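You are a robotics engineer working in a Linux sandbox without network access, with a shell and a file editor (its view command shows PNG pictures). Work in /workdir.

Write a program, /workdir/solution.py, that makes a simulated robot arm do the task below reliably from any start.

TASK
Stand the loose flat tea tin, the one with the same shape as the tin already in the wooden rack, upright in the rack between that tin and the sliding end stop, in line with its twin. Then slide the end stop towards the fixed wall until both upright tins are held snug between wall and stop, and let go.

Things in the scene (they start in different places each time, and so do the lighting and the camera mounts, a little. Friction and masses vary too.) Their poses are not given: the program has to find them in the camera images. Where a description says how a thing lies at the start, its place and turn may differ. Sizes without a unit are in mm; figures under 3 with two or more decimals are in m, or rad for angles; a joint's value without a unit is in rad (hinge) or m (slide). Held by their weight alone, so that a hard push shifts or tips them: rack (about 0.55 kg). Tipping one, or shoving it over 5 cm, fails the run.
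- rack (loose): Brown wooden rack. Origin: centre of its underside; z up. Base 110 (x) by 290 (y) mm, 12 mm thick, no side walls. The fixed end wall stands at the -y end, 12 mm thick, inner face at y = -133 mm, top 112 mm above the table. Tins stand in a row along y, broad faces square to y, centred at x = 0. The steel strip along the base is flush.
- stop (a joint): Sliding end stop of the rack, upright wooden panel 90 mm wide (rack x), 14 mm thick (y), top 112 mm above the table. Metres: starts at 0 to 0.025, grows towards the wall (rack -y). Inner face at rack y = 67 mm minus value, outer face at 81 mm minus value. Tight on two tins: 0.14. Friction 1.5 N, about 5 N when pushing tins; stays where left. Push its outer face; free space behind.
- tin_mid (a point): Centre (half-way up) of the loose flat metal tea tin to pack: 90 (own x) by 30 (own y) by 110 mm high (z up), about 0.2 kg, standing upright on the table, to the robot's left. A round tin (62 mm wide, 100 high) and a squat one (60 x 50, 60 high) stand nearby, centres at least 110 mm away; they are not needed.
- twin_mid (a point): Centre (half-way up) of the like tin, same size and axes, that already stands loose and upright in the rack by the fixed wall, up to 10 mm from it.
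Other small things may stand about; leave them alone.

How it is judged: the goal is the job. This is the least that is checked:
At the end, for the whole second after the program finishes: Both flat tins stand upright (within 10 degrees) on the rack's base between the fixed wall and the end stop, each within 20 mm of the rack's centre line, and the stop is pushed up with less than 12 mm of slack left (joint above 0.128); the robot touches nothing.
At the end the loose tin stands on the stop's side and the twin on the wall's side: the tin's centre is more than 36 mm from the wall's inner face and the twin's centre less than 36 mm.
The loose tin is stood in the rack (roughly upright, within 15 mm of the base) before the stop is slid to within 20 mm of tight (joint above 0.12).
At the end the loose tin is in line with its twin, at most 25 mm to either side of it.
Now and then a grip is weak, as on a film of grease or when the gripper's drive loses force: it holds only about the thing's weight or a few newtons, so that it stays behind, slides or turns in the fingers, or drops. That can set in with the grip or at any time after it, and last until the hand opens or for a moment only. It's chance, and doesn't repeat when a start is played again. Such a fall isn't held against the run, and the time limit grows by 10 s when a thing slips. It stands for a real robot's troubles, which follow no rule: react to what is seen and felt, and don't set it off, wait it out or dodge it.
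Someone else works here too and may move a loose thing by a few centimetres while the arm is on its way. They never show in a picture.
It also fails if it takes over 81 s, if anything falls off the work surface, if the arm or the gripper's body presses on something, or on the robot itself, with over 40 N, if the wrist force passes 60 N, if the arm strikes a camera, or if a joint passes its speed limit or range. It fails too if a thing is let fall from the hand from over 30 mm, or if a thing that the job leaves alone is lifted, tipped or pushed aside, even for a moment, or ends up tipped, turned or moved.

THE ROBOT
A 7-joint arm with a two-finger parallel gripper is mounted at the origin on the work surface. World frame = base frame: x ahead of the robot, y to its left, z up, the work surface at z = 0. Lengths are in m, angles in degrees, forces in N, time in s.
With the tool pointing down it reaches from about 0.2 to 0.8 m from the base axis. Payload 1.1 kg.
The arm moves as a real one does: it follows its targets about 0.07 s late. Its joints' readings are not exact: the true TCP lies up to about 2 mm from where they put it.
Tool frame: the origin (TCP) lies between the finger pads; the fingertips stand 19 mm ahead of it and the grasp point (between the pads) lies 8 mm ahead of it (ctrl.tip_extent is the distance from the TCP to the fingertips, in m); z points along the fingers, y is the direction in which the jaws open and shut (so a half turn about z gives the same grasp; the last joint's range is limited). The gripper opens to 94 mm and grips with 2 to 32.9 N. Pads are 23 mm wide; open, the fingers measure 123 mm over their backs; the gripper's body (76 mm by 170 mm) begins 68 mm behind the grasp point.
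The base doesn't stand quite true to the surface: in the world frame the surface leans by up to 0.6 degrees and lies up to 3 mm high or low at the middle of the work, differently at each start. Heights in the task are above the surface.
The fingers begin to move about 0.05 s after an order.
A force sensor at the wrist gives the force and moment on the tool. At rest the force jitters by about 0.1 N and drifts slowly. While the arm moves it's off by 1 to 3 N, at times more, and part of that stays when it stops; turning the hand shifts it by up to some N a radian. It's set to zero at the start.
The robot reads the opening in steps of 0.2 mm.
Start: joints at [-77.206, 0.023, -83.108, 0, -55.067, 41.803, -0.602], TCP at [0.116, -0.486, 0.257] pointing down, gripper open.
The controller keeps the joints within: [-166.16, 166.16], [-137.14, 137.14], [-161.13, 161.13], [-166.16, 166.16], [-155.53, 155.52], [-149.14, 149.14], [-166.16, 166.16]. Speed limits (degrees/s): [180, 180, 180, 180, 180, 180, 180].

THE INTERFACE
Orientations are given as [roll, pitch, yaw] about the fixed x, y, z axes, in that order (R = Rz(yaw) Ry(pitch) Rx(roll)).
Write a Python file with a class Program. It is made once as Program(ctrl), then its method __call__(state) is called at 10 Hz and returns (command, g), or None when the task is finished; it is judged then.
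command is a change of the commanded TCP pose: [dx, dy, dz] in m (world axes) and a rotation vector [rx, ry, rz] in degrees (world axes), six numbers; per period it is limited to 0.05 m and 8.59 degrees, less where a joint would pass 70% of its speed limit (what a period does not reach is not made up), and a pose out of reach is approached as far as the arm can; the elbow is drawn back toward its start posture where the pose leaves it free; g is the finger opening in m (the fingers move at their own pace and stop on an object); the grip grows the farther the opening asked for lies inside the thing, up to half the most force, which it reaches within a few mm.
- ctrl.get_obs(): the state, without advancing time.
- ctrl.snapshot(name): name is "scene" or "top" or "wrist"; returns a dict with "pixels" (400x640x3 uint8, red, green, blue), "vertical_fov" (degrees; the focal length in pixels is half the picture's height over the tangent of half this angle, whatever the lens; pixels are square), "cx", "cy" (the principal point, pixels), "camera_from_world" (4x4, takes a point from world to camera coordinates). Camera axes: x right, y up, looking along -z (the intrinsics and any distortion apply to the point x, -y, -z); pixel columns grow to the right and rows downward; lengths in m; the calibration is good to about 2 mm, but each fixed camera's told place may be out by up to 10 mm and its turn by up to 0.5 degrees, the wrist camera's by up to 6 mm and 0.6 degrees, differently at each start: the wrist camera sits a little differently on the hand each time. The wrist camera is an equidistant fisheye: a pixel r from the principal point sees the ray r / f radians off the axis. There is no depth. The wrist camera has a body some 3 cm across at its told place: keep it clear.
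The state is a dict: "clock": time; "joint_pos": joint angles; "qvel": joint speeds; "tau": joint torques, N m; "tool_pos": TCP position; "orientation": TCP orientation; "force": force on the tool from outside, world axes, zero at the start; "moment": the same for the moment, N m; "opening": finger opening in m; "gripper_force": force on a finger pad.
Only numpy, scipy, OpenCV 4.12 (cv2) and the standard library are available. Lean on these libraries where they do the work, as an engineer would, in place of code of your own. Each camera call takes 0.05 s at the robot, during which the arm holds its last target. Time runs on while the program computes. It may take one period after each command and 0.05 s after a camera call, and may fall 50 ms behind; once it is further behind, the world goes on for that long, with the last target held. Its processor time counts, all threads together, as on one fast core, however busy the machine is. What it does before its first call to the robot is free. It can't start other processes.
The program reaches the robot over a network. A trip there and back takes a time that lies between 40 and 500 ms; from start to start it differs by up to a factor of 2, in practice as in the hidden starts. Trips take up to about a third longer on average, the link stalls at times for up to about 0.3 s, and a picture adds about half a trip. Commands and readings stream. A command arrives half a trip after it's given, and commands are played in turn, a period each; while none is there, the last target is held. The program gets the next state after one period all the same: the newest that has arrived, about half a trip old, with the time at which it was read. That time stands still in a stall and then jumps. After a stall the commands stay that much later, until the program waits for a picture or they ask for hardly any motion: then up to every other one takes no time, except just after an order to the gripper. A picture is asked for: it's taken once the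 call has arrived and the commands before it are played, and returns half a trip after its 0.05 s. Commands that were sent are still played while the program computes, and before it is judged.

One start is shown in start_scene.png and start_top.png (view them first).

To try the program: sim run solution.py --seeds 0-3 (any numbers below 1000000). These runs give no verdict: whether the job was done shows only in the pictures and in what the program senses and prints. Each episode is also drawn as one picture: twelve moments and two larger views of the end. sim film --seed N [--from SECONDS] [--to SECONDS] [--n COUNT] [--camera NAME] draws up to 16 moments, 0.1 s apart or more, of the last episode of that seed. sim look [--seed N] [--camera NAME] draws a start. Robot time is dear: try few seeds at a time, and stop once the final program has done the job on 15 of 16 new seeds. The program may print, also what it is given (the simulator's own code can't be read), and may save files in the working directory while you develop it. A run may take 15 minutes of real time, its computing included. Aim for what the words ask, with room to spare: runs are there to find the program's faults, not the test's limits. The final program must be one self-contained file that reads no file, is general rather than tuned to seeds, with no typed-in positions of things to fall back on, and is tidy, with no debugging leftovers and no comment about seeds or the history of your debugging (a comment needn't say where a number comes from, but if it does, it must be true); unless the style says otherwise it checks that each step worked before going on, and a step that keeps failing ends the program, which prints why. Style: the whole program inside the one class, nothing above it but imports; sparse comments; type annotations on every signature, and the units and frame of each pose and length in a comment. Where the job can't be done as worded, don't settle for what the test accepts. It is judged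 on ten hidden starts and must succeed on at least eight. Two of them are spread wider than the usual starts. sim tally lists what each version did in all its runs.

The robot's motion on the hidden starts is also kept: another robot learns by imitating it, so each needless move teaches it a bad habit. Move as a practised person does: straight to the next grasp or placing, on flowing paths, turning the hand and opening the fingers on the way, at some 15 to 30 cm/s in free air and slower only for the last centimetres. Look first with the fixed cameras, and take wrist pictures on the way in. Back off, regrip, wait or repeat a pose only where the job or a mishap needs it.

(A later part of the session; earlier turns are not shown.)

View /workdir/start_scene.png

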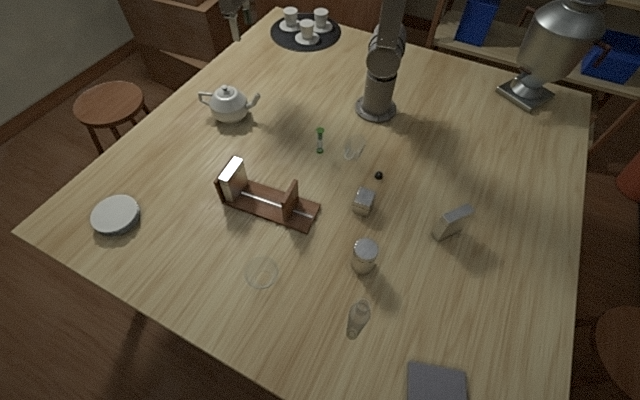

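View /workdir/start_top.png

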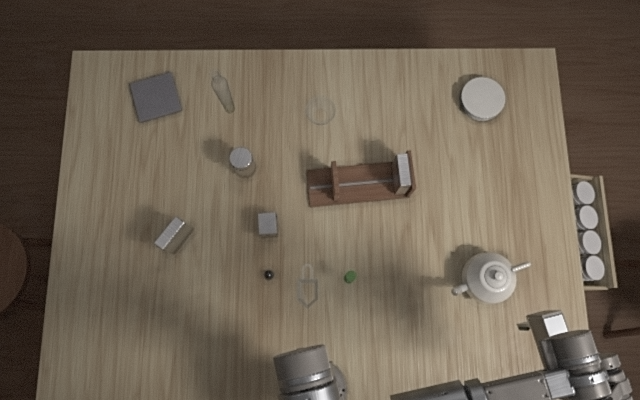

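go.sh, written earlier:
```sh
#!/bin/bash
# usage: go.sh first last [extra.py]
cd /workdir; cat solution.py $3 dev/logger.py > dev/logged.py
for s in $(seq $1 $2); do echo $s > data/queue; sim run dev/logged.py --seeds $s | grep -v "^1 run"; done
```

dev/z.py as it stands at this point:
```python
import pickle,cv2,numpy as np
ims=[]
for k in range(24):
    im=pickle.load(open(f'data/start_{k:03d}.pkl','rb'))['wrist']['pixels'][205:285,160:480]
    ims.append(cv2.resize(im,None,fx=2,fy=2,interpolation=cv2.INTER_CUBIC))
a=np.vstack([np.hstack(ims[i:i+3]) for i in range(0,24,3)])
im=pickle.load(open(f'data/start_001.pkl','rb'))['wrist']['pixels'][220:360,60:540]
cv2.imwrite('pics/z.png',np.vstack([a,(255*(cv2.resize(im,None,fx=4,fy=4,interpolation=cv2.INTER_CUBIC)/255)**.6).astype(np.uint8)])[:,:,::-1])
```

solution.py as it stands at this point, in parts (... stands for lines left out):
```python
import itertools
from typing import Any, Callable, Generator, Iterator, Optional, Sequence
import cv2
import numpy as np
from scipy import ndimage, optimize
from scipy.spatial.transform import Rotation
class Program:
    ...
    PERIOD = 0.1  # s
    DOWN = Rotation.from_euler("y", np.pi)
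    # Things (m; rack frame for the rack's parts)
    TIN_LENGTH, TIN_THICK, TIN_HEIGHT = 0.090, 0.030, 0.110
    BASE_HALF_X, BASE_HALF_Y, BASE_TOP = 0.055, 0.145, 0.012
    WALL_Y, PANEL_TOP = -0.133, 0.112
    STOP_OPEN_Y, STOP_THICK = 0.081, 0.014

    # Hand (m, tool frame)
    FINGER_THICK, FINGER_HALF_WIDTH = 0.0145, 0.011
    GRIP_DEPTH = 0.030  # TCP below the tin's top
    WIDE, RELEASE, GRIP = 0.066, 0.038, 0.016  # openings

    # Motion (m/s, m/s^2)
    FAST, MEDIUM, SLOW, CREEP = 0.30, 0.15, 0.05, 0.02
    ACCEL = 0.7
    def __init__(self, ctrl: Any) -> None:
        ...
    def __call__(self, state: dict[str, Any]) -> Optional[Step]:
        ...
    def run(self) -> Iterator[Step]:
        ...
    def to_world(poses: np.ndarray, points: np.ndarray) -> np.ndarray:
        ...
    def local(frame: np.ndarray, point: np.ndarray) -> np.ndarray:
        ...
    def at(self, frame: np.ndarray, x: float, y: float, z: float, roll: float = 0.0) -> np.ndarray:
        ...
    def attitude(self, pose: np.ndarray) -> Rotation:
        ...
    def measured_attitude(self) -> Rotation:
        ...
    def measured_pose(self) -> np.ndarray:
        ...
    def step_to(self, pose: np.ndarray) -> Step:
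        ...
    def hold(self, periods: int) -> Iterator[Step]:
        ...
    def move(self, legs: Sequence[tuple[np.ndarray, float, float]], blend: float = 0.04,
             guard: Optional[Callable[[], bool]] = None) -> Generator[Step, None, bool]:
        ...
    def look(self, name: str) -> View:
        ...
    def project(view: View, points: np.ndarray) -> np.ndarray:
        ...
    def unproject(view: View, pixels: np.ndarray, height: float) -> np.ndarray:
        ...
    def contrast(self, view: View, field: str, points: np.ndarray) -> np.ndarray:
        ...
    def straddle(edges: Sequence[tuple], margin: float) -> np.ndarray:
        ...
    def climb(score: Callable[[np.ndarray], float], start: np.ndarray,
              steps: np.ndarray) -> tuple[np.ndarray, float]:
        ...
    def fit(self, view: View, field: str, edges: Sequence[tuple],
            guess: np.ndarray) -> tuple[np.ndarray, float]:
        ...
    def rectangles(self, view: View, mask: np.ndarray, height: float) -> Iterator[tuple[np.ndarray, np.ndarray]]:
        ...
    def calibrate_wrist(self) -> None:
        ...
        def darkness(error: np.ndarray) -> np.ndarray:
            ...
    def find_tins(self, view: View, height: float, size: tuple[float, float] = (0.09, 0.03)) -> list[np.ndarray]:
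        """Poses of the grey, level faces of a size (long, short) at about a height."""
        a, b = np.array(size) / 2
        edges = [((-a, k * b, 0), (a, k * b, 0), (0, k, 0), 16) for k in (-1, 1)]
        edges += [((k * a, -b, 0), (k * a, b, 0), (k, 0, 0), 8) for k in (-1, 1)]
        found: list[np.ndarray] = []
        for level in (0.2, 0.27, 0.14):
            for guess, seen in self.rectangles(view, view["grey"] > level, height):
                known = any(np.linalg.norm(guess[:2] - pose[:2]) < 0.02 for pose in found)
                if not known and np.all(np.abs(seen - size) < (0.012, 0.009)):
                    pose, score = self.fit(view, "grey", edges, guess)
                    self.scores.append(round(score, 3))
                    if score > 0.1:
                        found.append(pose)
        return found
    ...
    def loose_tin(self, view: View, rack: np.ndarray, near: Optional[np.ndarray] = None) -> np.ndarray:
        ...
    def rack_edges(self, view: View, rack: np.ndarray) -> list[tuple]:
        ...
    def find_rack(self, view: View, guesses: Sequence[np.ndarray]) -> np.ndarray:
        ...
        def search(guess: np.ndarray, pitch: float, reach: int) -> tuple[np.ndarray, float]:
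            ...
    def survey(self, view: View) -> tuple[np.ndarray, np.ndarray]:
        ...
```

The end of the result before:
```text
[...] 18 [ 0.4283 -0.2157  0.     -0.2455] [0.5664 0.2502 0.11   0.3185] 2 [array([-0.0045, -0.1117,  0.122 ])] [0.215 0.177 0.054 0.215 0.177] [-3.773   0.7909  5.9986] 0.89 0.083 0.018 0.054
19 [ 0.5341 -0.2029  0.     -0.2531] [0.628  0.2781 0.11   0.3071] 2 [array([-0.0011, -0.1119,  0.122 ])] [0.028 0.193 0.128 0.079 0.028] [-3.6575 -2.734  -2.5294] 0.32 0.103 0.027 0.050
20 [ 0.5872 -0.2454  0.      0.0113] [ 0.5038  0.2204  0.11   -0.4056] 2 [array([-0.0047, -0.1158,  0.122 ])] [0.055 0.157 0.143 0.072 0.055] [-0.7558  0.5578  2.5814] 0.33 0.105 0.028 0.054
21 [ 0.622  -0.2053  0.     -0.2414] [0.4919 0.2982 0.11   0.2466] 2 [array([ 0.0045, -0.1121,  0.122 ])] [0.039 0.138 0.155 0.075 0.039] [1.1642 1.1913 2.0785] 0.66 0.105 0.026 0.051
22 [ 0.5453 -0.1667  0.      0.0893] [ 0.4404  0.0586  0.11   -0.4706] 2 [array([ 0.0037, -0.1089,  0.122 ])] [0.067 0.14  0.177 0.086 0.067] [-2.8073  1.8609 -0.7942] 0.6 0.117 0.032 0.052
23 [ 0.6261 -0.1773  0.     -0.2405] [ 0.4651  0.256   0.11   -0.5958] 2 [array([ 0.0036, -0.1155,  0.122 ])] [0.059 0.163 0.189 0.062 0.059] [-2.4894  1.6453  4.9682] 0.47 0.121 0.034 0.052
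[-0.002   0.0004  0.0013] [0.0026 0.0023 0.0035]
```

```bash
cd /workdir; sed -i 's/0.0145, 0.011/0.0145, 0.009/; s/if score > 0.1:/if score > 0.09:/' solution.py; time dev/go.sh 0 2
```

```text
seed 0: ran (19.28 s, 0.05 s of it while the program computed)
  peaks (forces smoothed over 0.04 s; joint_speed as a share of its limit): {'wrist_N': 8.81, 'joint_speed': 0.22}
  printed:
    tin [0.6161 0.2786 0.11   0.9143] [0.6056 0.2774 0.1056 0.9108] [-0.0017  0.0028  0.0037]
    rack [ 0.5354 -0.1767  0.     -0.2955] [ 5.291e-01 -1.725e-01  2.000e-04 -2.901e-01]
    twin 0.0037971986349406833 -0.11609771307152539 0.11348827098078924 0.004697423176504956
    end rack [ 0.0001 -0.0016  0.0003] 0.00034223091672747064
seed 0 drawn, picture: /workdir/pics/film_26_0.png
seed 1: ran (18.04 s, 0.15 s of it while the program computed)
  peaks (forces smoothed over 0.04 s; joint_speed as a share of its limit): {'wrist_N': 3.53, 'joint_speed': 0.34}
  printed:
    tin [ 0.5312  0.0713  0.11   -0.4567] [ 0.5415  0.0567  0.1026 -0.4207] [-0.0014 -0.0043  0.0014]
    rack [ 0.5333 -0.2135  0.      0.2683] [ 0.5405 -0.2302 -0.0023  0.2751]
    twin 0.00015579810128804787 -0.11271913660971769 0.118758420671838 0.004608952058173854
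    end rack [ 0.0027 -0.0103  0.0008] 0.0002857201761888861
seed 1 drawn, picture: /workdir/pics/film_27_1.png
seed 2: ran (5.8 s, 0.06 s of it while the program computed)
  peaks (forces smoothed over 0.04 s; joint_speed as a share of its limit): {'wrist_N': 0.85, 'joint_speed': 0.23}; upsets: ['tin was moved 19 mm at 4.3 s']
  printed:
    Stopped: no tin
seed 2 drawn, picture: /workdir/pics/film_28_2.png

real	0m58.376s
user	0m0.145s
sys	0m0.033s
```

View /workdir/pics/film_26_0.png

```bash
cd /workdir; cat > dev/tr.py <<'E'
import pickle,sys,numpy as np
from scipy.spatial.transform import Rotation as R
np.set_printoptions(precision=4,suppress=True,linewidth=200,floatmode='fixed')
log,pics=pickle.load(open(f'data/run_{sys.argv[1]}.pkl','rb'))
a,b=map(float,sys.argv[2:4])
for s,p,g in log:
    if a<=s['clock']<=b: print('%.2f'%s['clock'],p[:3],s['tool_pos'],'F %5.1f %5.1f %5.1f'%tuple(s['force']),'M %5.2f %5.2f %5.2f'%tuple(s['moment']),'g %.3f %.4f %.1f'%(g,s['opening'],s['gripper_force']))
E
cat > dev/pp.py <<'E'
import pickle,sys,cv2,numpy as np
ims=[]
for k in sys.argv[1:]:
    log,pics=pickle.load(open(f'data/run_{k}.pkl','rb'))
    for n,r,s,p in pics[2:]:
        im=r['pixels'][:,:,::-1].copy();cv2.putText(im,f"{k} {s['clock']:.1f}",(5,20),0,.7,(0,255,255),2);ims.append(im)
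while len(ims)%3: ims.append(ims[0]*0)
cv2.imwrite('pics/z.png',np.vstack([np.hstack(ims[i:i+3]) for i in range(0,len(ims),3)]))
E
python3 dev/pp.py 0 1 2; python3 dev/tr.py 0 4 17.5; python3 dev/tr.py 1 9.5 16
```

View /workdir/pics/z.png

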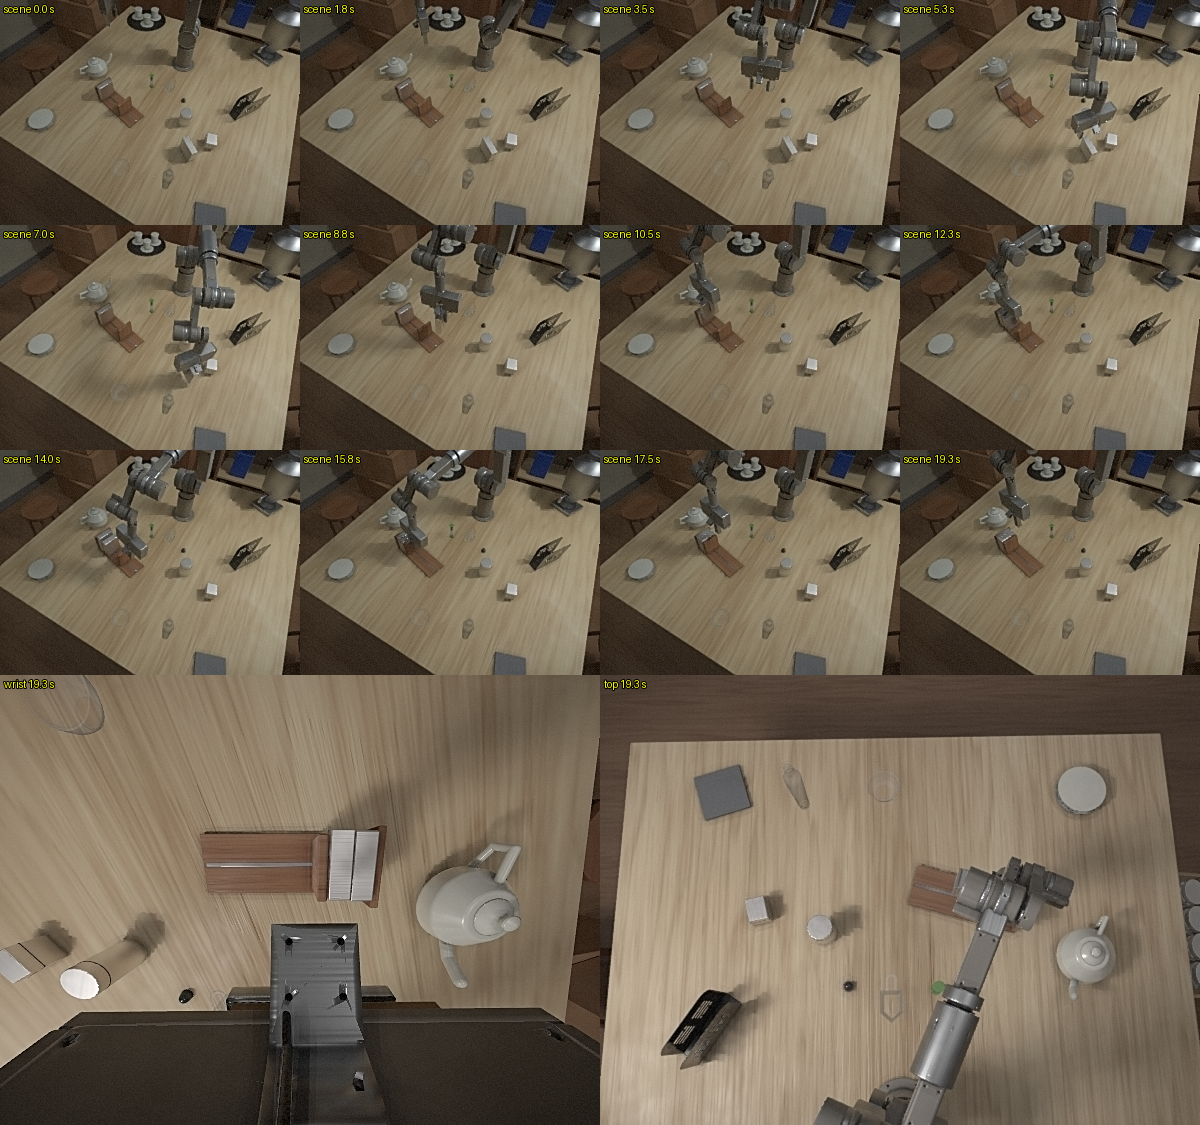

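```text
4.03 [0.5628 0.2059 0.2114] [0.5160 0.1380 0.2168] F  -2.1   0.3   0.4 M -0.03  0.04 -0.02 g 0.066 0.0659 0.0
4.13 [0.5704 0.2177 0.2106] [0.5293 0.1585 0.2155] F  -1.6  -4.9  -0.6 M -0.08  0.05 -0.03 g 0.066 0.0659 0.0
4.23 [0.5749 0.2247 0.2102] [0.5427 0.1787 0.2146] F  -1.6  -3.0   0.7 M -0.10  0.04 -0.03 g 0.066 0.0659 0.0
4.33 [0.5765 0.2271 0.2100] [0.5545 0.1971 0.2131] F  -2.1  -1.4  -0.2 M -0.06  0.06 -0.02 g 0.066 0.0659 0.0
4.42 [0.5775 0.2289 0.2077] [0.5628 0.2100 0.2120] F  -2.3  -1.5  -0.5 M -0.04  0.04 -0.01 g 0.066 0.0659 0.0
4.83 [0.5806 0.2343 0.2009] [0.5755 0.2263 0.2113] F  -1.7  -1.6  -0.4 M -0.08  0.06 -0.01 g 0.066 0.0659 0.0
4.90 [0.5858 0.2432 0.1894] [0.5758 0.2264 0.2113] F  -1.5  -1.7  -0.2 M -0.06  0.07 -0.03 g 0.066 0.0659 0.0
5.03 [0.5931 0.2557 0.1734] [0.5772 0.2272 0.2098] F  -1.7  -1.9  -0.3 M -0.09  0.07 -0.02 g 0.066 0.0659 0.0
5.12 [0.5997 0.2671 0.1559] [0.5794 0.2312 0.2048] F  -3.1  -2.3  -0.5 M -0.10  0.06 -0.03 g 0.066 0.0659 0.0
5.23 [0.6030 0.2728 0.1420] [0.5848 0.2401 0.1935] F  -1.1  -3.1   0.1 M -0.10  0.06 -0.01 g 0.066 0.0659 0.0
5.33 [0.6048 0.2759 0.1292] [0.5909 0.2508 0.1795] F  -1.8  -1.7  -1.3 M -0.07  0.07 -0.01 g 0.066 0.0659 0.0
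5.43 [0.6056 0.2773 0.1158] [0.5980 0.2637 0.1599] F  -1.3  -1.4  -0.4 M -0.05  0.03 -0.02 g 0.066 0.0659 0.0
5.52 [0.6056 0.2774 0.1018] [0.6012 0.2702 0.1460] F  -2.3  -2.6   0.9 M -0.07  0.04 -0.02 g 0.066 0.0659 0.0
5.61 [0.6056 0.2774 0.0880] [0.6043 0.2745 0.1353] F  -1.6  -1.1  -0.1 M -0.06  0.06 -0.03 g 0.066 0.0659 0.0
5.72 [0.6056 0.2774 0.0787] [0.6089 0.2780 0.1248] F  -0.1  -2.5   1.4 M -0.07  0.01 -0.02 g 0.066 0.0659 0.0
5.83 [0.6056 0.2774 0.0756] [0.6084 0.2781 0.1104] F  -0.9  -2.5   0.1 M -0.06  0.05 -0.02 g 0.066 0.0659 0.0
5.92 [0.6056 0.2774 0.0756] [0.6070 0.2774 0.0956] F  -0.6  -1.9   1.4 M -0.08  0.04 -0.03 g 0.016 0.0659 0.0
6.03 [0.6056 0.2774 0.0756] [0.6059 0.2770 0.0823] F  -1.2  -1.5  -0.3 M -0.06  0.05 -0.02 g 0.016 0.0659 0.0
6.13 [0.6056 0.2774 0.0756] [0.6053 0.2767 0.0765] F  -1.9  -1.7  -0.8 M -0.07  0.07 -0.03 g 0.016 0.0659 0.0
6.22 [0.6056 0.2774 0.0756] [0.6057 0.2769 0.0760] F  -1.3  -1.8  -0.1 M -0.07  0.04 -0.02 g 0.016 0.0578 0.0
6.33 [0.6056 0.2774 0.0756] [0.6056 0.2772 0.0759] F  -1.5  -1.8  -0.1 M -0.07  0.05 -0.02 g 0.016 0.0390 0.0
6.42 [0.6056 0.2774 0.0791] [0.6057 0.2773 0.0760] F  -1.5  -1.5   0.5 M  0.05  0.12 -0.03 g 0.016 0.0299 16.4
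6.53 [0.6056 0.2774 0.0895] [0.6057 0.2774 0.0760] F  -1.3  -1.6   0.8 M -0.04  0.08 -0.03 g 0.016 0.0299 16.4
6.62 [0.6056 0.2774 0.1069] [0.6057 0.2773 0.0760] F  -1.4  -1.5   1.0 M -0.02  0.09 -0.04 g 0.016 0.0299 16.4
6.72 [0.6056 0.2774 0.1312] [0.6057 0.2774 0.0760] F  -1.2  -1.6   1.0 M -0.04  0.10 -0.02 g 0.016 0.0299 16.4
6.83 [0.6056 0.2774 0.1607] [0.6022 0.2758 0.0780] F  -1.5  -2.4  -3.7 M -0.09  0.11 -0.02 g 0.016 0.0299 16.4
6.92 [0.6056 0.2774 0.1867] [0.6014 0.2754 0.0912] F  -3.1  -1.4  -2.3 M -0.08  0.08 -0.03 g 0.016 0.0299 16.4
7.03 [0.6055 0.2769 0.2053] [0.6040 0.2766 0.1198] F  -0.3  -3.0  -2.3 M -0.08  0.04 -0.02 g 0.016 0.0299 16.4
7.12 [0.6043 0.2725 0.2177] [0.6053 0.2772 0.1481] F  -2.2  -0.8  -0.6 M -0.07  0.04 -0.02 g 0.016 0.0299 16.4
7.21 [0.6019 0.2638 0.2247] [0.6060 0.2775 0.1729] F  -1.7  -1.1  -1.6 M -0.07  0.04 -0.02 g 0.016 0.0299 16.4
7.32 [0.5983 0.2506 0.2264] [0.6064 0.2777 0.1985] F  -0.6  -1.0  -1.7 M -0.07  0.03 -0.02 g 0.016 0.0299 16.4
7.42 [0.5931 0.2312 0.2261] [0.6045 0.2769 0.2144] F  -2.0  -1.0  -1.8 M -0.07  0.03 -0.01 g 0.016 0.0299 16.4
7.53 [0.5865 0.2070 0.2256] [0.6018 0.2725 0.2242] F  -1.5  -0.4  -2.6 M -0.02  0.11 -0.01 g 0.016 0.0299 16.4
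7.63 [0.5798 0.1823 0.2250] [0.5998 0.2594 0.2313] F  -1.8  -0.8  -2.2 M -0.01  0.04 -0.02 g 0.016 0.0299 16.4
7.73 [0.5730 0.1575 0.2245] [0.5948 0.2407 0.2304] F  -2.1   0.3  -2.3 M -0.03  0.06 -0.01 g 0.016 0.0299 16.4
7.83 [0.5663 0.1328 0.2240] [0.5885 0.2177 0.2293] F  -1.0  -0.2  -2.4 M -0.05  0.06 -0.01 g 0.016 0.0299 16.4
7.92 [0.5596 0.1080 0.2235] [0.5823 0.1948 0.2291] F  -2.0   0.7  -0.8 M -0.08  0.06 -0.00 g 0.016 0.0299 16.4
8.03 [0.5528 0.0833 0.2230] [0.5752 0.1678 0.2289] F  -1.6  -2.1  -3.2 M -0.06  0.05 -0.02 g 0.016 0.0299 16.4
8.12 [0.5461 0.0585 0.2225] [0.5697 0.1472 0.2285] F  -2.4  -0.8  -1.7 M -0.07  0.07 -0.02 g 0.016 0.0299 16.4
8.23 [0.5394 0.0338 0.2220] [0.5620 0.1183 0.2279] F  -1.9  -1.0  -1.2 M -0.07  0.09 -0.01 g 0.016 0.0299 16.4
8.32 [0.5326 0.0090 0.2215] [0.5559 0.0956 0.2275] F  -1.4  -3.5  -1.3 M -0.07  0.06 -0.02 g 0.016 0.0299 16.4
8.43 [ 0.5259 -0.0157  0.2210] [0.5488 0.0688 0.2269] F  -2.9  -2.2  -2.3 M -0.05  0.06 -0.02 g 0.016 0.0299 16.4
8.53 [ 0.5192 -0.0405  0.2205] [0.5422 0.0440 0.2264] F  -1.5   0.3  -3.5 M -0.02  0.06 -0.01 g 0.016 0.0299 16.4
8.63 [ 0.5124 -0.0652  0.2200] [0.5356 0.0192 0.2259] F  -1.1  -3.2  -3.9 M -0.03  0.09 -0.01 g 0.016 0.0299 16.4
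8.73 [ 0.5057 -0.0900  0.2195] [ 0.5290 -0.0055  0.2254] F   0.0  -0.4  -1.4 M -0.03  0.06 -0.01 g 0.016 0.0299 16.4
8.82 [ 0.4989 -0.1147  0.2190] [ 0.5229 -0.0282  0.2249] F  -1.5  -0.2  -4.9 M -0.04  0.05 -0.01 g 0.016 0.0299 16.4
8.91 [ 0.4922 -0.1395  0.2184] [ 0.5174 -0.0489  0.2245] F  -1.7  -1.8  -2.1 M -0.03  0.07 -0.01 g 0.016 0.0299 16.4
9.03 [ 0.4856 -0.1639  0.2179] [ 0.5092 -0.0799  0.2239] F  -1.6  -2.1   0.3 M -0.04  0.06 -0.01 g 0.016 0.0299 16.4
9.12 [ 0.4801 -0.1841  0.2175] [ 0.5037 -0.1005  0.2235] F  -2.4  -1.5  -1.3 M -0.03  0.07 -0.02 g 0.016 0.0299 16.4
9.22 [ 0.4762 -0.1984  0.2172] [ 0.4965 -0.1274  0.2229] F  -2.2  -0.7  -3.9 M -0.04  0.07 -0.02 g 0.016 0.0299 16.4
9.33 [ 0.4738 -0.2071  0.2171] [ 0.4889 -0.1540  0.2227] F  -0.5  -1.0  -3.5 M -0.05  0.08 -0.01 g 0.016 0.0299 16.4
9.42 [ 0.4730 -0.2100  0.2170] [ 0.4828 -0.1721  0.2227] F  -1.4  -0.9  -1.3 M -0.05  0.07 -0.02 g 0.016 0.0299 16.4
9.53 [ 0.4756 -0.2113  0.2158] [ 0.4759 -0.1902  0.2221] F  -1.7  -0.1  -2.8 M -0.04  0.10 -0.00 g 0.016 0.0299 16.4
9.91 [ 0.4834 -0.2151  0.2122] [ 0.4728 -0.2096  0.2181] F  -1.2  -0.4  -2.4 M -0.02  0.04 -0.01 g 0.016 0.0299 16.4
10.00 [ 0.4962 -0.2215  0.2062] [ 0.4729 -0.2096  0.2179] F  -1.4  -0.4  -2.2 M -0.01  0.08 -0.00 g 0.016 0.0299 16.4
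10.11 [ 0.5073 -0.2271  0.1974] [ 0.4751 -0.2107  0.2173] F  -1.6  -0.1  -2.0 M  0.02  0.11 -0.02 g 0.016 0.0299 16.4
10.22 [ 0.5132 -0.2300  0.1869] [ 0.4829 -0.2142  0.2142] F  -3.0   0.4  -2.2 M  0.01  0.12 -0.01 g 0.016 0.0299 16.4
10.32 [ 0.5155 -0.2312  0.1745] [ 0.4950 -0.2201  0.2083] F  -1.4  -1.2  -1.9 M -0.02  0.05  0.00 g 0.016 0.0299 16.4
10.43 [ 0.5156 -0.2312  0.1603] [ 0.5075 -0.2266  0.1985] F  -0.1  -0.5  -2.0 M -0.05 -0.03 -0.01 g 0.016 0.0299 16.4
10.53 [ 0.5156 -0.2312  0.1461] [ 0.5126 -0.2294  0.1876] F  -1.7  -0.5  -2.8 M -0.00  0.11 -0.01 g 0.016 0.0299 16.4
10.62 [ 0.5156 -0.2312  0.1319] [ 0.5181 -0.2321  0.1803] F   0.1  -1.3  -1.7 M -0.04 -0.00 -0.01 g 0.016 0.0299 16.4
10.70 [ 0.5156 -0.2312  0.1176] [ 0.5193 -0.2327  0.1721] F   0.3  -1.2  -0.3 M -0.03  0.03 -0.01 g 0.016 0.0299 16.4
10.81 [ 0.5156 -0.2312  0.1036] [ 0.5174 -0.2318  0.1549] F  -2.1  -1.7  -2.2 M  0.00  0.08 -0.01 g 0.016 0.0299 16.4
10.92 [ 0.5156 -0.2312  0.0942] [ 0.5162 -0.2317  0.1378] F  -0.3  -1.0  -2.8 M -0.01  0.08 -0.01 g 0.016 0.0299 16.4
11.02 [ 0.5156 -0.2312  0.0908] [ 0.5159 -0.2318  0.1229] F  -0.8  -0.9  -2.0 M -0.02  0.06 -0.01 g 0.016 0.0299 16.4
11.12 [ 0.5156 -0.2312  0.0889] [ 0.5158 -0.2317  0.1074] F  -1.9  -0.9  -2.6 M -0.03  0.04 -0.01 g 0.016 0.0299 16.4
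11.22 [ 0.5156 -0.2312  0.0870] [ 0.5152 -0.2314  0.0969] F  -2.3   0.4  -4.2 M -0.01  0.06 -0.01 g 0.016 0.0299 16.4
11.32 [ 0.5156 -0.2312  0.0851] [ 0.5150 -0.2313  0.0911] F  -2.2  -0.6  -3.0 M -0.01  0.09 -0.02 g 0.016 0.0299 16.4
11.43 [ 0.5156 -0.2312  0.0832] [ 0.5158 -0.2317  0.0900] F  -1.4  -0.7  -3.1 M -0.02  0.06 -0.01 g 0.016 0.0299 16.4
11.49 [ 0.5156 -0.2312  0.0817] [ 0.5161 -0.2318  0.0893] F  -1.5  -0.1  -3.1 M -0.01  0.06 -0.02 g 0.016 0.0299 16.4
11.62 [ 0.5156 -0.2312  0.0817] [ 0.5160 -0.2318  0.0869] F  -1.7  -0.4  -2.3 M -0.00  0.07 -0.01 g 0.016 0.0299 16.4
11.72 [ 0.5156 -0.2312  0.0817] [ 0.5160 -0.2318  0.0854] F  -2.5  -0.2   7.9 M  0.22  0.49 -0.00 g 0.016 0.0299 16.4
11.79 [ 0.5156 -0.2312  0.0817] [ 0.5160 -0.2318  0.0854] F  -2.8   0.2   8.0 M  0.27  0.55 -0.00 g 0.016 0.0299 16.4
11.93 [ 0.5156 -0.2312  0.0817] [ 0.5162 -0.2319  0.0854] F  -3.3   0.5   8.5 M  0.35  0.61  0.01 g 0.038 0.0299 16.4
12.02 [ 0.5156 -0.2312  0.0817] [ 0.5162 -0.2319  0.0854] F  -3.1   0.6   8.3 M  0.35  0.61  0.01 g 0.038 0.0299 16.4
12.12 [ 0.5156 -0.2312  0.0851] [ 0.5162 -0.2319  0.0854] F  -3.0   0.6   8.3 M  0.35  0.61  0.01 g 0.038 0.0299 16.4
12.22 [ 0.5156 -0.2312  0.0951] [ 0.5168 -0.2322  0.0840] F  -1.2  -0.3   0.1 M -0.01  0.05 -0.01 g 0.038 0.0362 0.0
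12.32 [ 0.5156 -0.2312  0.1119] [ 0.5161 -0.2319  0.0827] F  -1.6   0.2  -0.4 M  0.00  0.06 -0.01 g 0.038 0.0378 0.0
12.41 [ 0.5156 -0.2312  0.1340] [ 0.5161 -0.2319  0.0827] F  -1.8   0.1  -0.3 M -0.00  0.06 -0.01 g 0.038 0.0380 0.0
12.50 [ 0.5157 -0.2308  0.1510] [ 0.5133 -0.2306  0.0834] F  -1.4   0.8  -1.2 M -0.01  0.04 -0.00 g 0.038 0.0380 0.0
12.62 [ 0.5168 -0.2268  0.1622] [ 0.5120 -0.2299  0.0990] F  -2.2   0.4   0.1 M -0.01  0.06 -0.01 g 0.038 0.0380 0.0
12.72 [ 0.5192 -0.2181  0.1686] [ 0.5143 -0.2310  0.1238] F  -2.3  -1.3  -0.4 M -0.01  0.05 -0.01 g 0.000 0.0380 0.0
12.82 [ 0.5229 -0.2047  0.1702] [ 0.5164 -0.2320  0.1485] F  -1.4  -0.5   0.5 M -0.03  0.04 -0.01 g 0.000 0.0380 0.0
12.91 [ 0.5284 -0.1847  0.1702] [ 0.5162 -0.2323  0.1603] F  -1.5  -1.2  -0.2 M -0.07  0.08 -0.01 g 0.000 0.0380 0.0
13.03 [ 0.5355 -0.1586  0.1702] [ 0.5170 -0.2257  0.1686] F  -1.2  -2.2   0.2 M -0.07  0.08 -0.02 g 0.000 0.0269 0.0
13.12 [ 0.5432 -0.1308  0.1702] [ 0.5214 -0.2122  0.1718] F  -2.0  -0.9   1.0 M -0.04  0.07 -0.01 g 0.000 0.0077 0.0
13.22 [ 0.5499 -0.1061  0.1702] [ 0.5276 -0.1958  0.1743] F  -1.8  -1.2   0.7 M -0.03  0.06 -0.01 g 0.000 0.0012 0.0
13.31 [ 0.5550 -0.0878  0.1702] [ 0.5349 -0.1744  0.1758] F  -1.0  -0.9  -0.7 M -0.01  0.06 -0.01 g 0.000 0.0004 0.0
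13.43 [ 0.5583 -0.0758  0.1674] [ 0.5435 -0.1420  0.1765] F  -0.5   1.3   1.0 M  0.05  0.02 -0.01 g 0.000 0.0004 0.0
13.53 [ 0.5603 -0.0683  0.1599] [ 0.5486 -0.1154  0.1763] F  -2.0   2.2  -1.0 M  0.14  0.02 -0.02 g 0.000 0.0004 0.0
13.62 [ 0.5611 -0.0653  0.1475] [ 0.5529 -0.0974  0.1760] F  -2.1   0.4  -1.7 M  0.05  0.04 -0.01 g 0.000 0.0004 0.0
13.72 [ 0.5612 -0.0652  0.1288] [ 0.5566 -0.0825  0.1746] F  -1.7   0.8  -0.5 M  0.07  0.01 -0.01 g 0.000 0.0004 0.0
13.82 [ 0.5612 -0.0652  0.1091] [ 0.5582 -0.0727  0.1689] F  -2.4  -1.0  -0.2 M  0.07  0.05 -0.03 g 0.000 0.0004 0.0
13.89 [ 0.5605 -0.0676  0.0960] [ 0.5622 -0.0684  0.1629] F  -1.1  -0.2   0.3 M  0.08 -0.01 -0.00 g 0.000 0.0004 0.0
14.03 [ 0.5585 -0.0743  0.0879] [ 0.5639 -0.0660  0.1402] F  -2.7  -0.9   0.2 M  0.07  0.03 -0.02 g 0.000 0.0004 0.0
14.10 [ 0.5553 -0.0850  0.0844] [ 0.5624 -0.0659  0.1231] F  -1.9   0.4   1.6 M  0.06  0.03 -0.01 g 0.000 0.0004 0.0
14.22 [ 0.5511 -0.0989  0.0842] [ 0.5601 -0.0656  0.1008] F  -0.9  -0.5  -0.9 M  0.07  0.04 -0.02 g 0.000 0.0004 0.0
14.32 [ 0.5469 -0.1130  0.0842] [ 0.5592 -0.0674  0.0905] F  -1.6   0.3  -0.0 M  0.11  0.02 -0.02 g 0.000 0.0004 0.0
14.43 [ 0.5427 -0.1270  0.0842] [ 0.5565 -0.0778  0.0847] F  -1.7  -0.0  -0.7 M  0.07  0.01 -0.02 g 0.000 0.0004 0.0
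14.53 [ 0.5385 -0.1411  0.0842] [ 0.5517 -0.0924  0.0808] F  -0.9   0.3   0.1 M  0.07  0.02 -0.02 g 0.000 0.0004 0.0
14.62 [ 0.5343 -0.1552  0.0842] [ 0.5476 -0.1077  0.0811] F  -1.3   1.5  -2.3 M  0.56 -0.04 -0.04 g 0.000 0.0004 1.1
14.72 [ 0.5302 -0.1688  0.0842] [ 0.5439 -0.1224  0.0825] F  -1.4   0.8  -1.7 M  0.53 -0.02 -0.04 g 0.000 0.0004 1.0
14.82 [ 0.5278 -0.1771  0.0842] [ 0.5401 -0.1368  0.0838] F  -2.3   2.2  -1.8 M  0.53 -0.04 -0.03 g 0.000 0.0004 1.0
14.93 [ 0.5264 -0.1818  0.0842] [ 0.5360 -0.1512  0.0844] F  -1.0   0.8  -3.0 M  0.54 -0.06 -0.03 g 0.000 0.0004 1.1
15.03 [ 0.5249 -0.1865  0.0842] [ 0.5318 -0.1655  0.0848] F  -1.2   0.8  -2.8 M  0.48 -0.11 -0.00 g 0.000 0.0004 1.0
15.12 [ 0.5235 -0.1912  0.0842] [ 0.5285 -0.1762  0.0851] F  -1.2   1.3  -1.8 M  0.41 -0.14  0.00 g 0.000 0.0004 0.9
15.22 [ 0.5221 -0.1959  0.0842] [ 0.5267 -0.1821  0.0852] F  -0.0   1.3  -1.6 M  0.37 -0.20  0.03 g 0.000 0.0004 0.8
15.31 [ 0.5207 -0.2006  0.0842] [ 0.5257 -0.1855  0.0852] F  -0.3   0.9  -2.1 M  0.37 -0.26  0.03 g 0.000 0.0004 0.8
15.43 [ 0.5195 -0.2049  0.0842] [ 0.5241 -0.1903  0.0852] F   0.8   1.5  -1.4 M  0.45 -0.27  0.03 g 0.000 0.0004 1.1
15.52 [ 0.5188 -0.2070  0.0842] [ 0.5226 -0.1945  0.0852] F  -0.4   1.3  -1.3 M  0.44 -0.30  0.03 g 0.000 0.0004 1.1
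15.62 [ 0.5183 -0.2089  0.0842] [ 0.5210 -0.1991  0.0851] F   1.9   1.3  -0.7 M  0.43 -0.34  0.04 g 0.000 0.0004 1.1
15.72 [ 0.5177 -0.2108  0.0842] [ 0.5195 -0.2041  0.0851] F   1.0   1.7  -0.9 M  0.45 -0.24  0.02 g 0.000 0.0004 1.1
15.82 [ 0.5172 -0.2126  0.0842] [ 0.5186 -0.2071  0.0851] F  -0.1   1.6  -1.3 M  0.44 -0.20  0.00 g 0.000 0.0004 1.0
15.91 [ 0.5167 -0.2142  0.0842] [ 0.5182 -0.2086  0.0851] F  -0.2   2.2  -1.5 M  0.45 -0.19  0.01 g 0.000 0.0004 1.0
16.02 [ 0.5164 -0.2152  0.0842] [ 0.5176 -0.2105  0.0851] F  -0.7   1.7  -1.4 M  0.47 -0.17  0.01 g 0.000 0.0004 1.0
16.11 [ 0.5164 -0.2152  0.0842] [ 0.5172 -0.2121  0.0851] F  -0.3   2.2  -1.5 M  0.56 -0.18 -0.01 g 0.000 0.0004 1.2
16.23 [ 0.5164 -0.2152  0.0842] [ 0.5166 -0.2140  0.0851] F  -0.2   1.9  -2.3 M  0.56 -0.17 -0.00 g 0.000 0.0004 1.2
16.32 [ 0.5164 -0.2152  0.0842] [ 0.5162 -0.2152  0.0851] F  -0.6   2.1  -2.3 M  0.57 -0.15 -0.01 g 0.000 0.0004 1.2
16.40 [ 0.5173 -0.2123  0.0850] [ 0.5161 -0.2156  0.0851] F  -1.0   1.8  -2.4 M  0.57 -0.14 -0.01 g 0.000 0.0004 1.2
16.49 [ 0.5198 -0.2037  0.0873] [ 0.5161 -0.2156  0.0851] F  -0.9   1.9  -2.4 M  0.57 -0.12 -0.01 g 0.000 0.0004 1.2
16.62 [ 0.5211 -0.1964  0.0917] [ 0.5161 -0.2156  0.0851] F  -1.0   2.0  -2.3 M  0.59 -0.10 -0.02 g 0.000 0.0004 1.2
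16.72 [ 0.5193 -0.1936  0.0990] [ 0.5161 -0.2156  0.0851] F  -1.0   2.4  -2.5 M  0.58 -0.11 -0.01 g 0.000 0.0004 1.2
16.82 [ 0.5145 -0.1939  0.1107] [ 0.5173 -0.2130  0.0857] F  -1.0  -0.7   0.1 M  0.00  0.02 -0.01 g 0.000 0.0004 0.0
16.91 [ 0.5074 -0.1946  0.1280] [ 0.5190 -0.2055  0.0882] F  -0.4  -0.8  -0.7 M  0.05 -0.00 -0.01 g 0.000 0.0004 0.0
17.01 [ 0.4980 -0.1954  0.1508] [ 0.5178 -0.1991  0.0937] F  -1.0  -1.3  -0.0 M  0.05  0.03 -0.01 g 0.000 0.0004 0.0
17.12 [ 0.4878 -0.1963  0.1754] [ 0.5148 -0.1927  0.1054] F  -1.5   1.1   1.5 M  0.11 -0.00 -0.01 g 0.000 0.0004 0.0
17.22 [ 0.4797 -0.1971  0.1950] [ 0.5105 -0.1908  0.1204] F  -0.9  -0.5  -1.2 M  0.06  0.02 -0.00 g 0.000 0.0004 0.0
17.32 [ 0.4740 -0.1976  0.2090] [ 0.5023 -0.1915  0.1415] F  -2.0  -0.1  -0.5 M  0.04  0.03 -0.01 g 0.000 0.0004 0.0
17.41 [ 0.4705 -0.1979  0.2174] [ 0.4935 -0.1924  0.1640] F  -1.7  -0.5  -1.5 M -0.00  0.03 -0.02 g 0.000 0.0004 0.0
17.50 [ 0.4693 -0.1980  0.2202] [ 0.4855 -0.1937  0.1856] F  -1.2   0.4  -0.1 M  0.00  0.05  0.00 g 0.000 0.0004 0.0
9.54 [ 0.5561 -0.2847  0.0968] [ 0.5574 -0.2868  0.1485] F  -0.1   1.8  -1.7 M -0.03  0.05 -0.03 g 0.016 0.0299 16.4
9.65 [ 0.5561 -0.2847  0.0936] [ 0.5567 -0.2855  0.1310] F   0.5   0.6  -2.0 M  0.00  0.02 -0.03 g 0.016 0.0299 16.4
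9.76 [ 0.5561 -0.2847  0.0917] [ 0.5565 -0.2852  0.1147] F   0.5   1.2  -1.3 M -0.01  0.02 -0.03 g 0.016 0.0299 16.4
9.83 [ 0.5561 -0.2847  0.0898] [ 0.5561 -0.2849  0.1046] F   0.6   1.0  -2.1 M -0.01  0.02 -0.03 g 0.016 0.0299 16.4
9.95 [ 0.5561 -0.2847  0.0879] [ 0.5556 -0.2846  0.0952] F  -0.1   1.3  -3.1 M -0.01  0.02 -0.01 g 0.016 0.0299 16.4
10.05 [ 0.5561 -0.2847  0.0859] [ 0.5562 -0.2849  0.0933] F   0.8   1.4  -1.7 M -0.01  0.01 -0.03 g 0.016 0.0299 16.4
10.16 [ 0.5561 -0.2847  0.0844] [ 0.5567 -0.2852  0.0923] F   0.3   1.1  -1.5 M -0.02  0.01 -0.02 g 0.016 0.0299 16.4
10.26 [ 0.5561 -0.2847  0.0844] [ 0.5566 -0.2851  0.0904] F   0.7   1.1  -1.6 M -0.01  0.02 -0.02 g 0.016 0.0299 16.4
10.34 [ 0.5561 -0.2847  0.0844] [ 0.5565 -0.2850  0.0885] F   0.8   0.9  -1.9 M -0.01  0.01 -0.02 g 0.016 0.0299 16.4
10.45 [ 0.5561 -0.2847  0.0844] [ 0.5563 -0.2849  0.0863] F   0.4   1.5  -1.3 M -0.01  0.03 -0.02 g 0.016 0.0299 16.4
10.56 [ 0.5561 -0.2847  0.0844] [ 0.5562 -0.2848  0.0851] F   0.5   1.7  -1.4 M  0.00  0.04 -0.02 g 0.038 0.0299 16.4
10.65 [ 0.5561 -0.2847  0.0844] [ 0.5562 -0.2849  0.0851] F   0.3   1.7  -1.2 M -0.01  0.06 -0.03 g 0.038 0.0299 16.4
10.74 [ 0.5561 -0.2847  0.0878] [ 0.5563 -0.2849  0.0851] F   0.4   1.7  -1.2 M -0.01  0.06 -0.03 g 0.038 0.0299 16.4
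10.85 [ 0.5561 -0.2847  0.0979] [ 0.5564 -0.2850  0.0851] F   0.5   1.8   0.5 M -0.01  0.00 -0.02 g 0.038 0.0341 0.0
10.93 [ 0.5561 -0.2847  0.1147] [ 0.5564 -0.2850  0.0851] F   0.6   1.6   0.2 M -0.00  0.01 -0.03 g 0.038 0.0372 0.0
11.06 [ 0.5561 -0.2847  0.1360] [ 0.5564 -0.2850  0.0851] F   0.5   1.7   0.2 M -0.00 -0.00 -0.03 g 0.038 0.0380 0.0
11.15 [ 0.5558 -0.2838  0.1515] [ 0.5555 -0.2845  0.0852] F   1.2   1.2  -0.9 M -0.03 -0.02 -0.01 g 0.038 0.0380 0.0
11.25 [ 0.5544 -0.2787  0.1616] [ 0.5529 -0.2832  0.0929] F   0.7   1.9  -0.6 M  0.00  0.03 -0.02 g 0.000 0.0380 0.0
11.33 [ 0.5517 -0.2690  0.1668] [ 0.5541 -0.2838  0.1097] F   0.1   3.3  -0.3 M -0.00  0.00 -0.02 g 0.000 0.0380 0.0
11.45 [ 0.5475 -0.2543  0.1677] [ 0.5565 -0.2850  0.1385] F   0.7   0.4   0.0 M -0.02 -0.01 -0.02 g 0.000 0.0380 0.0
11.55 [ 0.5415 -0.2330  0.1677] [ 0.5571 -0.2836  0.1556] F   0.2   0.3   1.6 M -0.04 -0.01 -0.02 g 0.000 0.0356 0.0
11.63 [ 0.5339 -0.2061  0.1677] [ 0.5564 -0.2788  0.1646] F  -0.4   0.4   0.1 M -0.04 -0.03 -0.03 g 0.000 0.0224 0.0
11.75 [ 0.5261 -0.1788  0.1677] [ 0.5538 -0.2679  0.1725] F   0.7   0.2   0.7 M -0.03 -0.01 -0.03 g 0.000 0.0032 0.0
11.85 [ 0.5197 -0.1562  0.1677] [ 0.5487 -0.2517  0.1725] F  -0.7   0.6   1.6 M -0.03 -0.01 -0.02 g 0.000 0.0004 0.0
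11.95 [ 0.5152 -0.1402  0.1673] [ 0.5420 -0.2294  0.1720] F   1.5   0.3   1.1 M -0.01  0.00 -0.03 g 0.000 0.0004 0.0
12.04 [ 0.5122 -0.1297  0.1628] [ 0.5349 -0.2047  0.1722] F   1.4   1.6  -0.2 M  0.03  0.03 -0.03 g 0.000 0.0004 0.0
12.15 [ 0.5105 -0.1238  0.1536] [ 0.5266 -0.1753  0.1728] F   0.4   2.1  -0.8 M  0.09  0.05 -0.01 g 0.000 0.0004 0.0
12.25 [ 0.5101 -0.1224  0.1393] [ 0.5206 -0.1533  0.1730] F  -0.3   2.7   0.3 M  0.09  0.04 -0.02 g 0.000 0.0004 0.0
12.31 [ 0.5101 -0.1224  0.1186] [ 0.5181 -0.1435  0.1728] F   0.8   1.9   0.1 M  0.09  0.04 -0.03 g 0.000 0.0004 0.0
12.45 [ 0.5102 -0.1227  0.1014] [ 0.5142 -0.1283  0.1664] F   0.6   2.0   1.2 M  0.08  0.01 -0.01 g 0.000 0.0004 0.0
12.54 [ 0.5113 -0.1266  0.0901] [ 0.5105 -0.1233  0.1557] F  -0.7   2.0   0.7 M  0.11  0.06 -0.02 g 0.000 0.0004 0.0
12.65 [ 0.5136 -0.1348  0.0837] [ 0.5110 -0.1223  0.1409] F   0.6   1.6   2.0 M  0.06  0.03 -0.03 g 0.000 0.0004 0.0
12.73 [ 0.5171 -0.1470  0.0817] [ 0.5111 -0.1224  0.1231] F  -0.1   0.4   1.4 M  0.07  0.03 -0.03 g 0.000 0.0004 0.0
12.85 [ 0.5211 -0.1612  0.0817] [ 0.5098 -0.1220  0.1002] F   0.2   1.8  -0.7 M  0.08  0.06 -0.03 g 0.000 0.0004 0.0
12.95 [ 0.5251 -0.1753  0.0817] [ 0.5118 -0.1244  0.0889] F   0.9   2.4   0.9 M  0.12  0.01 -0.02 g 0.000 0.0004 0.0
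13.05 [ 0.5291 -0.1895  0.0817] [ 0.5120 -0.1334  0.0808] F  -0.7   2.6  -0.2 M  0.11  0.06 -0.04 g 0.000 0.0004 0.0
13.13 [ 0.5331 -0.2036  0.0817] [ 0.5138 -0.1448  0.0782] F   0.3   5.5   1.8 M  0.87  0.28 -0.08 g 0.000 0.0004 3.0
13.25 [ 0.5370 -0.2178  0.0817] [ 0.5195 -0.1635  0.0795] F   0.9   4.9  -1.3 M  0.51  0.20 -0.06 g 0.000 0.0004 1.1
13.34 [ 0.5402 -0.2289  0.0817] [ 0.5242 -0.1783  0.0810] F   0.6   2.4  -2.4 M  0.47  0.19 -0.04 g 0.000 0.0004 1.0
13.42 [ 0.5418 -0.2345  0.0817] [ 0.5276 -0.1891  0.0817] F  -1.1   2.6  -2.2 M  0.48  0.20 -0.06 g 0.000 0.0004 1.0
13.56 [ 0.5431 -0.2392  0.0817] [ 0.5337 -0.2089  0.0821] F  -0.8   2.8  -1.0 M  0.48  0.19 -0.05 g 0.000 0.0004 1.0
13.65 [ 0.5444 -0.2439  0.0817] [ 0.5374 -0.2213  0.0821] F   0.4   2.9  -2.5 M  0.45  0.19 -0.04 g 0.000 0.0004 1.0
13.74 [ 0.5458 -0.2486  0.0817] [ 0.5402 -0.2310  0.0822] F   0.3   2.3  -1.2 M  0.40  0.18 -0.04 g 0.000 0.0004 0.9
13.86 [ 0.5471 -0.2533  0.0817] [ 0.5420 -0.2373  0.0823] F  -0.3   3.2  -2.4 M  0.41  0.19 -0.04 g 0.000 0.0004 0.8
13.95 [ 0.5484 -0.2581  0.0817] [ 0.5432 -0.2410  0.0826] F  -1.4   3.3  -1.7 M  0.41  0.23 -0.05 g 0.000 0.0004 0.8
14.04 [ 0.5497 -0.2625  0.0817] [ 0.5444 -0.2451  0.0826] F  -1.0   2.5  -0.9 M  0.40  0.29 -0.07 g 0.000 0.0004 0.8
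14.14 [ 0.5503 -0.2648  0.0817] [ 0.5456 -0.2497  0.0826] F  -1.4   3.6  -0.7 M  0.44  0.36 -0.08 g 0.000 0.0004 1.0
14.25 [ 0.5508 -0.2666  0.0817] [ 0.5473 -0.2547  0.0826] F  -1.2   2.8   0.2 M  0.43  0.32 -0.08 g 0.000 0.0004 1.0
14.35 [ 0.5514 -0.2685  0.0817] [ 0.5489 -0.2594  0.0826] F  -1.3   3.1  -0.7 M  0.44  0.29 -0.06 g 0.000 0.0004 1.0
14.44 [ 0.5519 -0.2704  0.0817] [ 0.5500 -0.2633  0.0826] F  -1.4   3.4  -1.6 M  0.41  0.26 -0.05 g 0.000 0.0004 1.0
14.54 [ 0.5524 -0.2720  0.0817] [ 0.5506 -0.2658  0.0826] F  -0.9   3.6  -1.1 M  0.43  0.23 -0.06 g 0.000 0.0004 1.0
14.65 [ 0.5526 -0.2730  0.0817] [ 0.5511 -0.2675  0.0826] F  -0.7   3.3  -1.0 M  0.44  0.23 -0.06 g 0.000 0.0004 1.0
14.75 [ 0.5526 -0.2730  0.0817] [ 0.5516 -0.2693  0.0825] F  -0.4   3.2  -1.3 M  0.45  0.22 -0.04 g 0.000 0.0004 1.0
14.82 [ 0.5526 -0.2730  0.0817] [ 0.5519 -0.2705  0.0825] F  -0.8   3.1  -1.2 M  0.44  0.23 -0.05 g 0.000 0.0004 1.0
14.95 [ 0.5526 -0.2730  0.0817] [ 0.5526 -0.2727  0.0825] F  -1.2   3.2  -1.2 M  0.41  0.23 -0.05 g 0.000 0.0004 1.0
15.01 [ 0.5518 -0.2701  0.0825] [ 0.5527 -0.2733  0.0825] F  -0.8   3.0  -0.8 M  0.47  0.22 -0.05 g 0.000 0.0004 1.0
15.14 [ 0.5494 -0.2615  0.0848] [ 0.5528 -0.2735  0.0825] F  -0.9   3.3  -0.8 M  0.45  0.24 -0.05 g 0.000 0.0004 1.1
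15.25 [ 0.5465 -0.2546  0.0891] [ 0.5528 -0.2735  0.0825] F  -0.9   3.4  -0.9 M  0.46  0.23 -0.05 g 0.000 0.0004 1.1
15.34 [ 0.5435 -0.2532  0.0965] [ 0.5528 -0.2735  0.0825] F  -0.9   3.4  -0.9 M  0.46  0.23 -0.05 g 0.000 0.0004 1.1
15.45 [ 0.5397 -0.2560  0.1082] [ 0.5527 -0.2732  0.0831] F  -0.2   0.3  -0.0 M -0.01  0.04 -0.04 g 0.000 0.0004 0.0
15.53 [ 0.5340 -0.2604  0.1254] [ 0.5518 -0.2688  0.0854] F  -0.1   1.8  -0.0 M  0.06 -0.01 -0.02 g 0.000 0.0004 0.0
15.66 [ 0.5265 -0.2662  0.1483] [ 0.5469 -0.2589  0.0924] F  -0.4   2.4  -0.8 M  0.09  0.02 -0.03 g 0.000 0.0004 0.0
15.75 [ 0.5184 -0.2724  0.1729] [ 0.5448 -0.2561  0.0986] F   0.4   2.1  -1.0 M  0.03 -0.01 -0.02 g 0.000 0.0004 0.0
15.85 [ 0.5120 -0.2773  0.1925] [ 0.5389 -0.2515  0.1036] F  -0.2   2.2  -0.9 M  0.14  0.03 -0.03 g 0.000 0.0004 0.0
15.94 [ 0.5074 -0.2809  0.2065] [ 0.5340 -0.2540  0.1178] F   1.9   1.1  -0.7 M  0.09 -0.01 -0.01 g 0.000 0.0004 0.0
```

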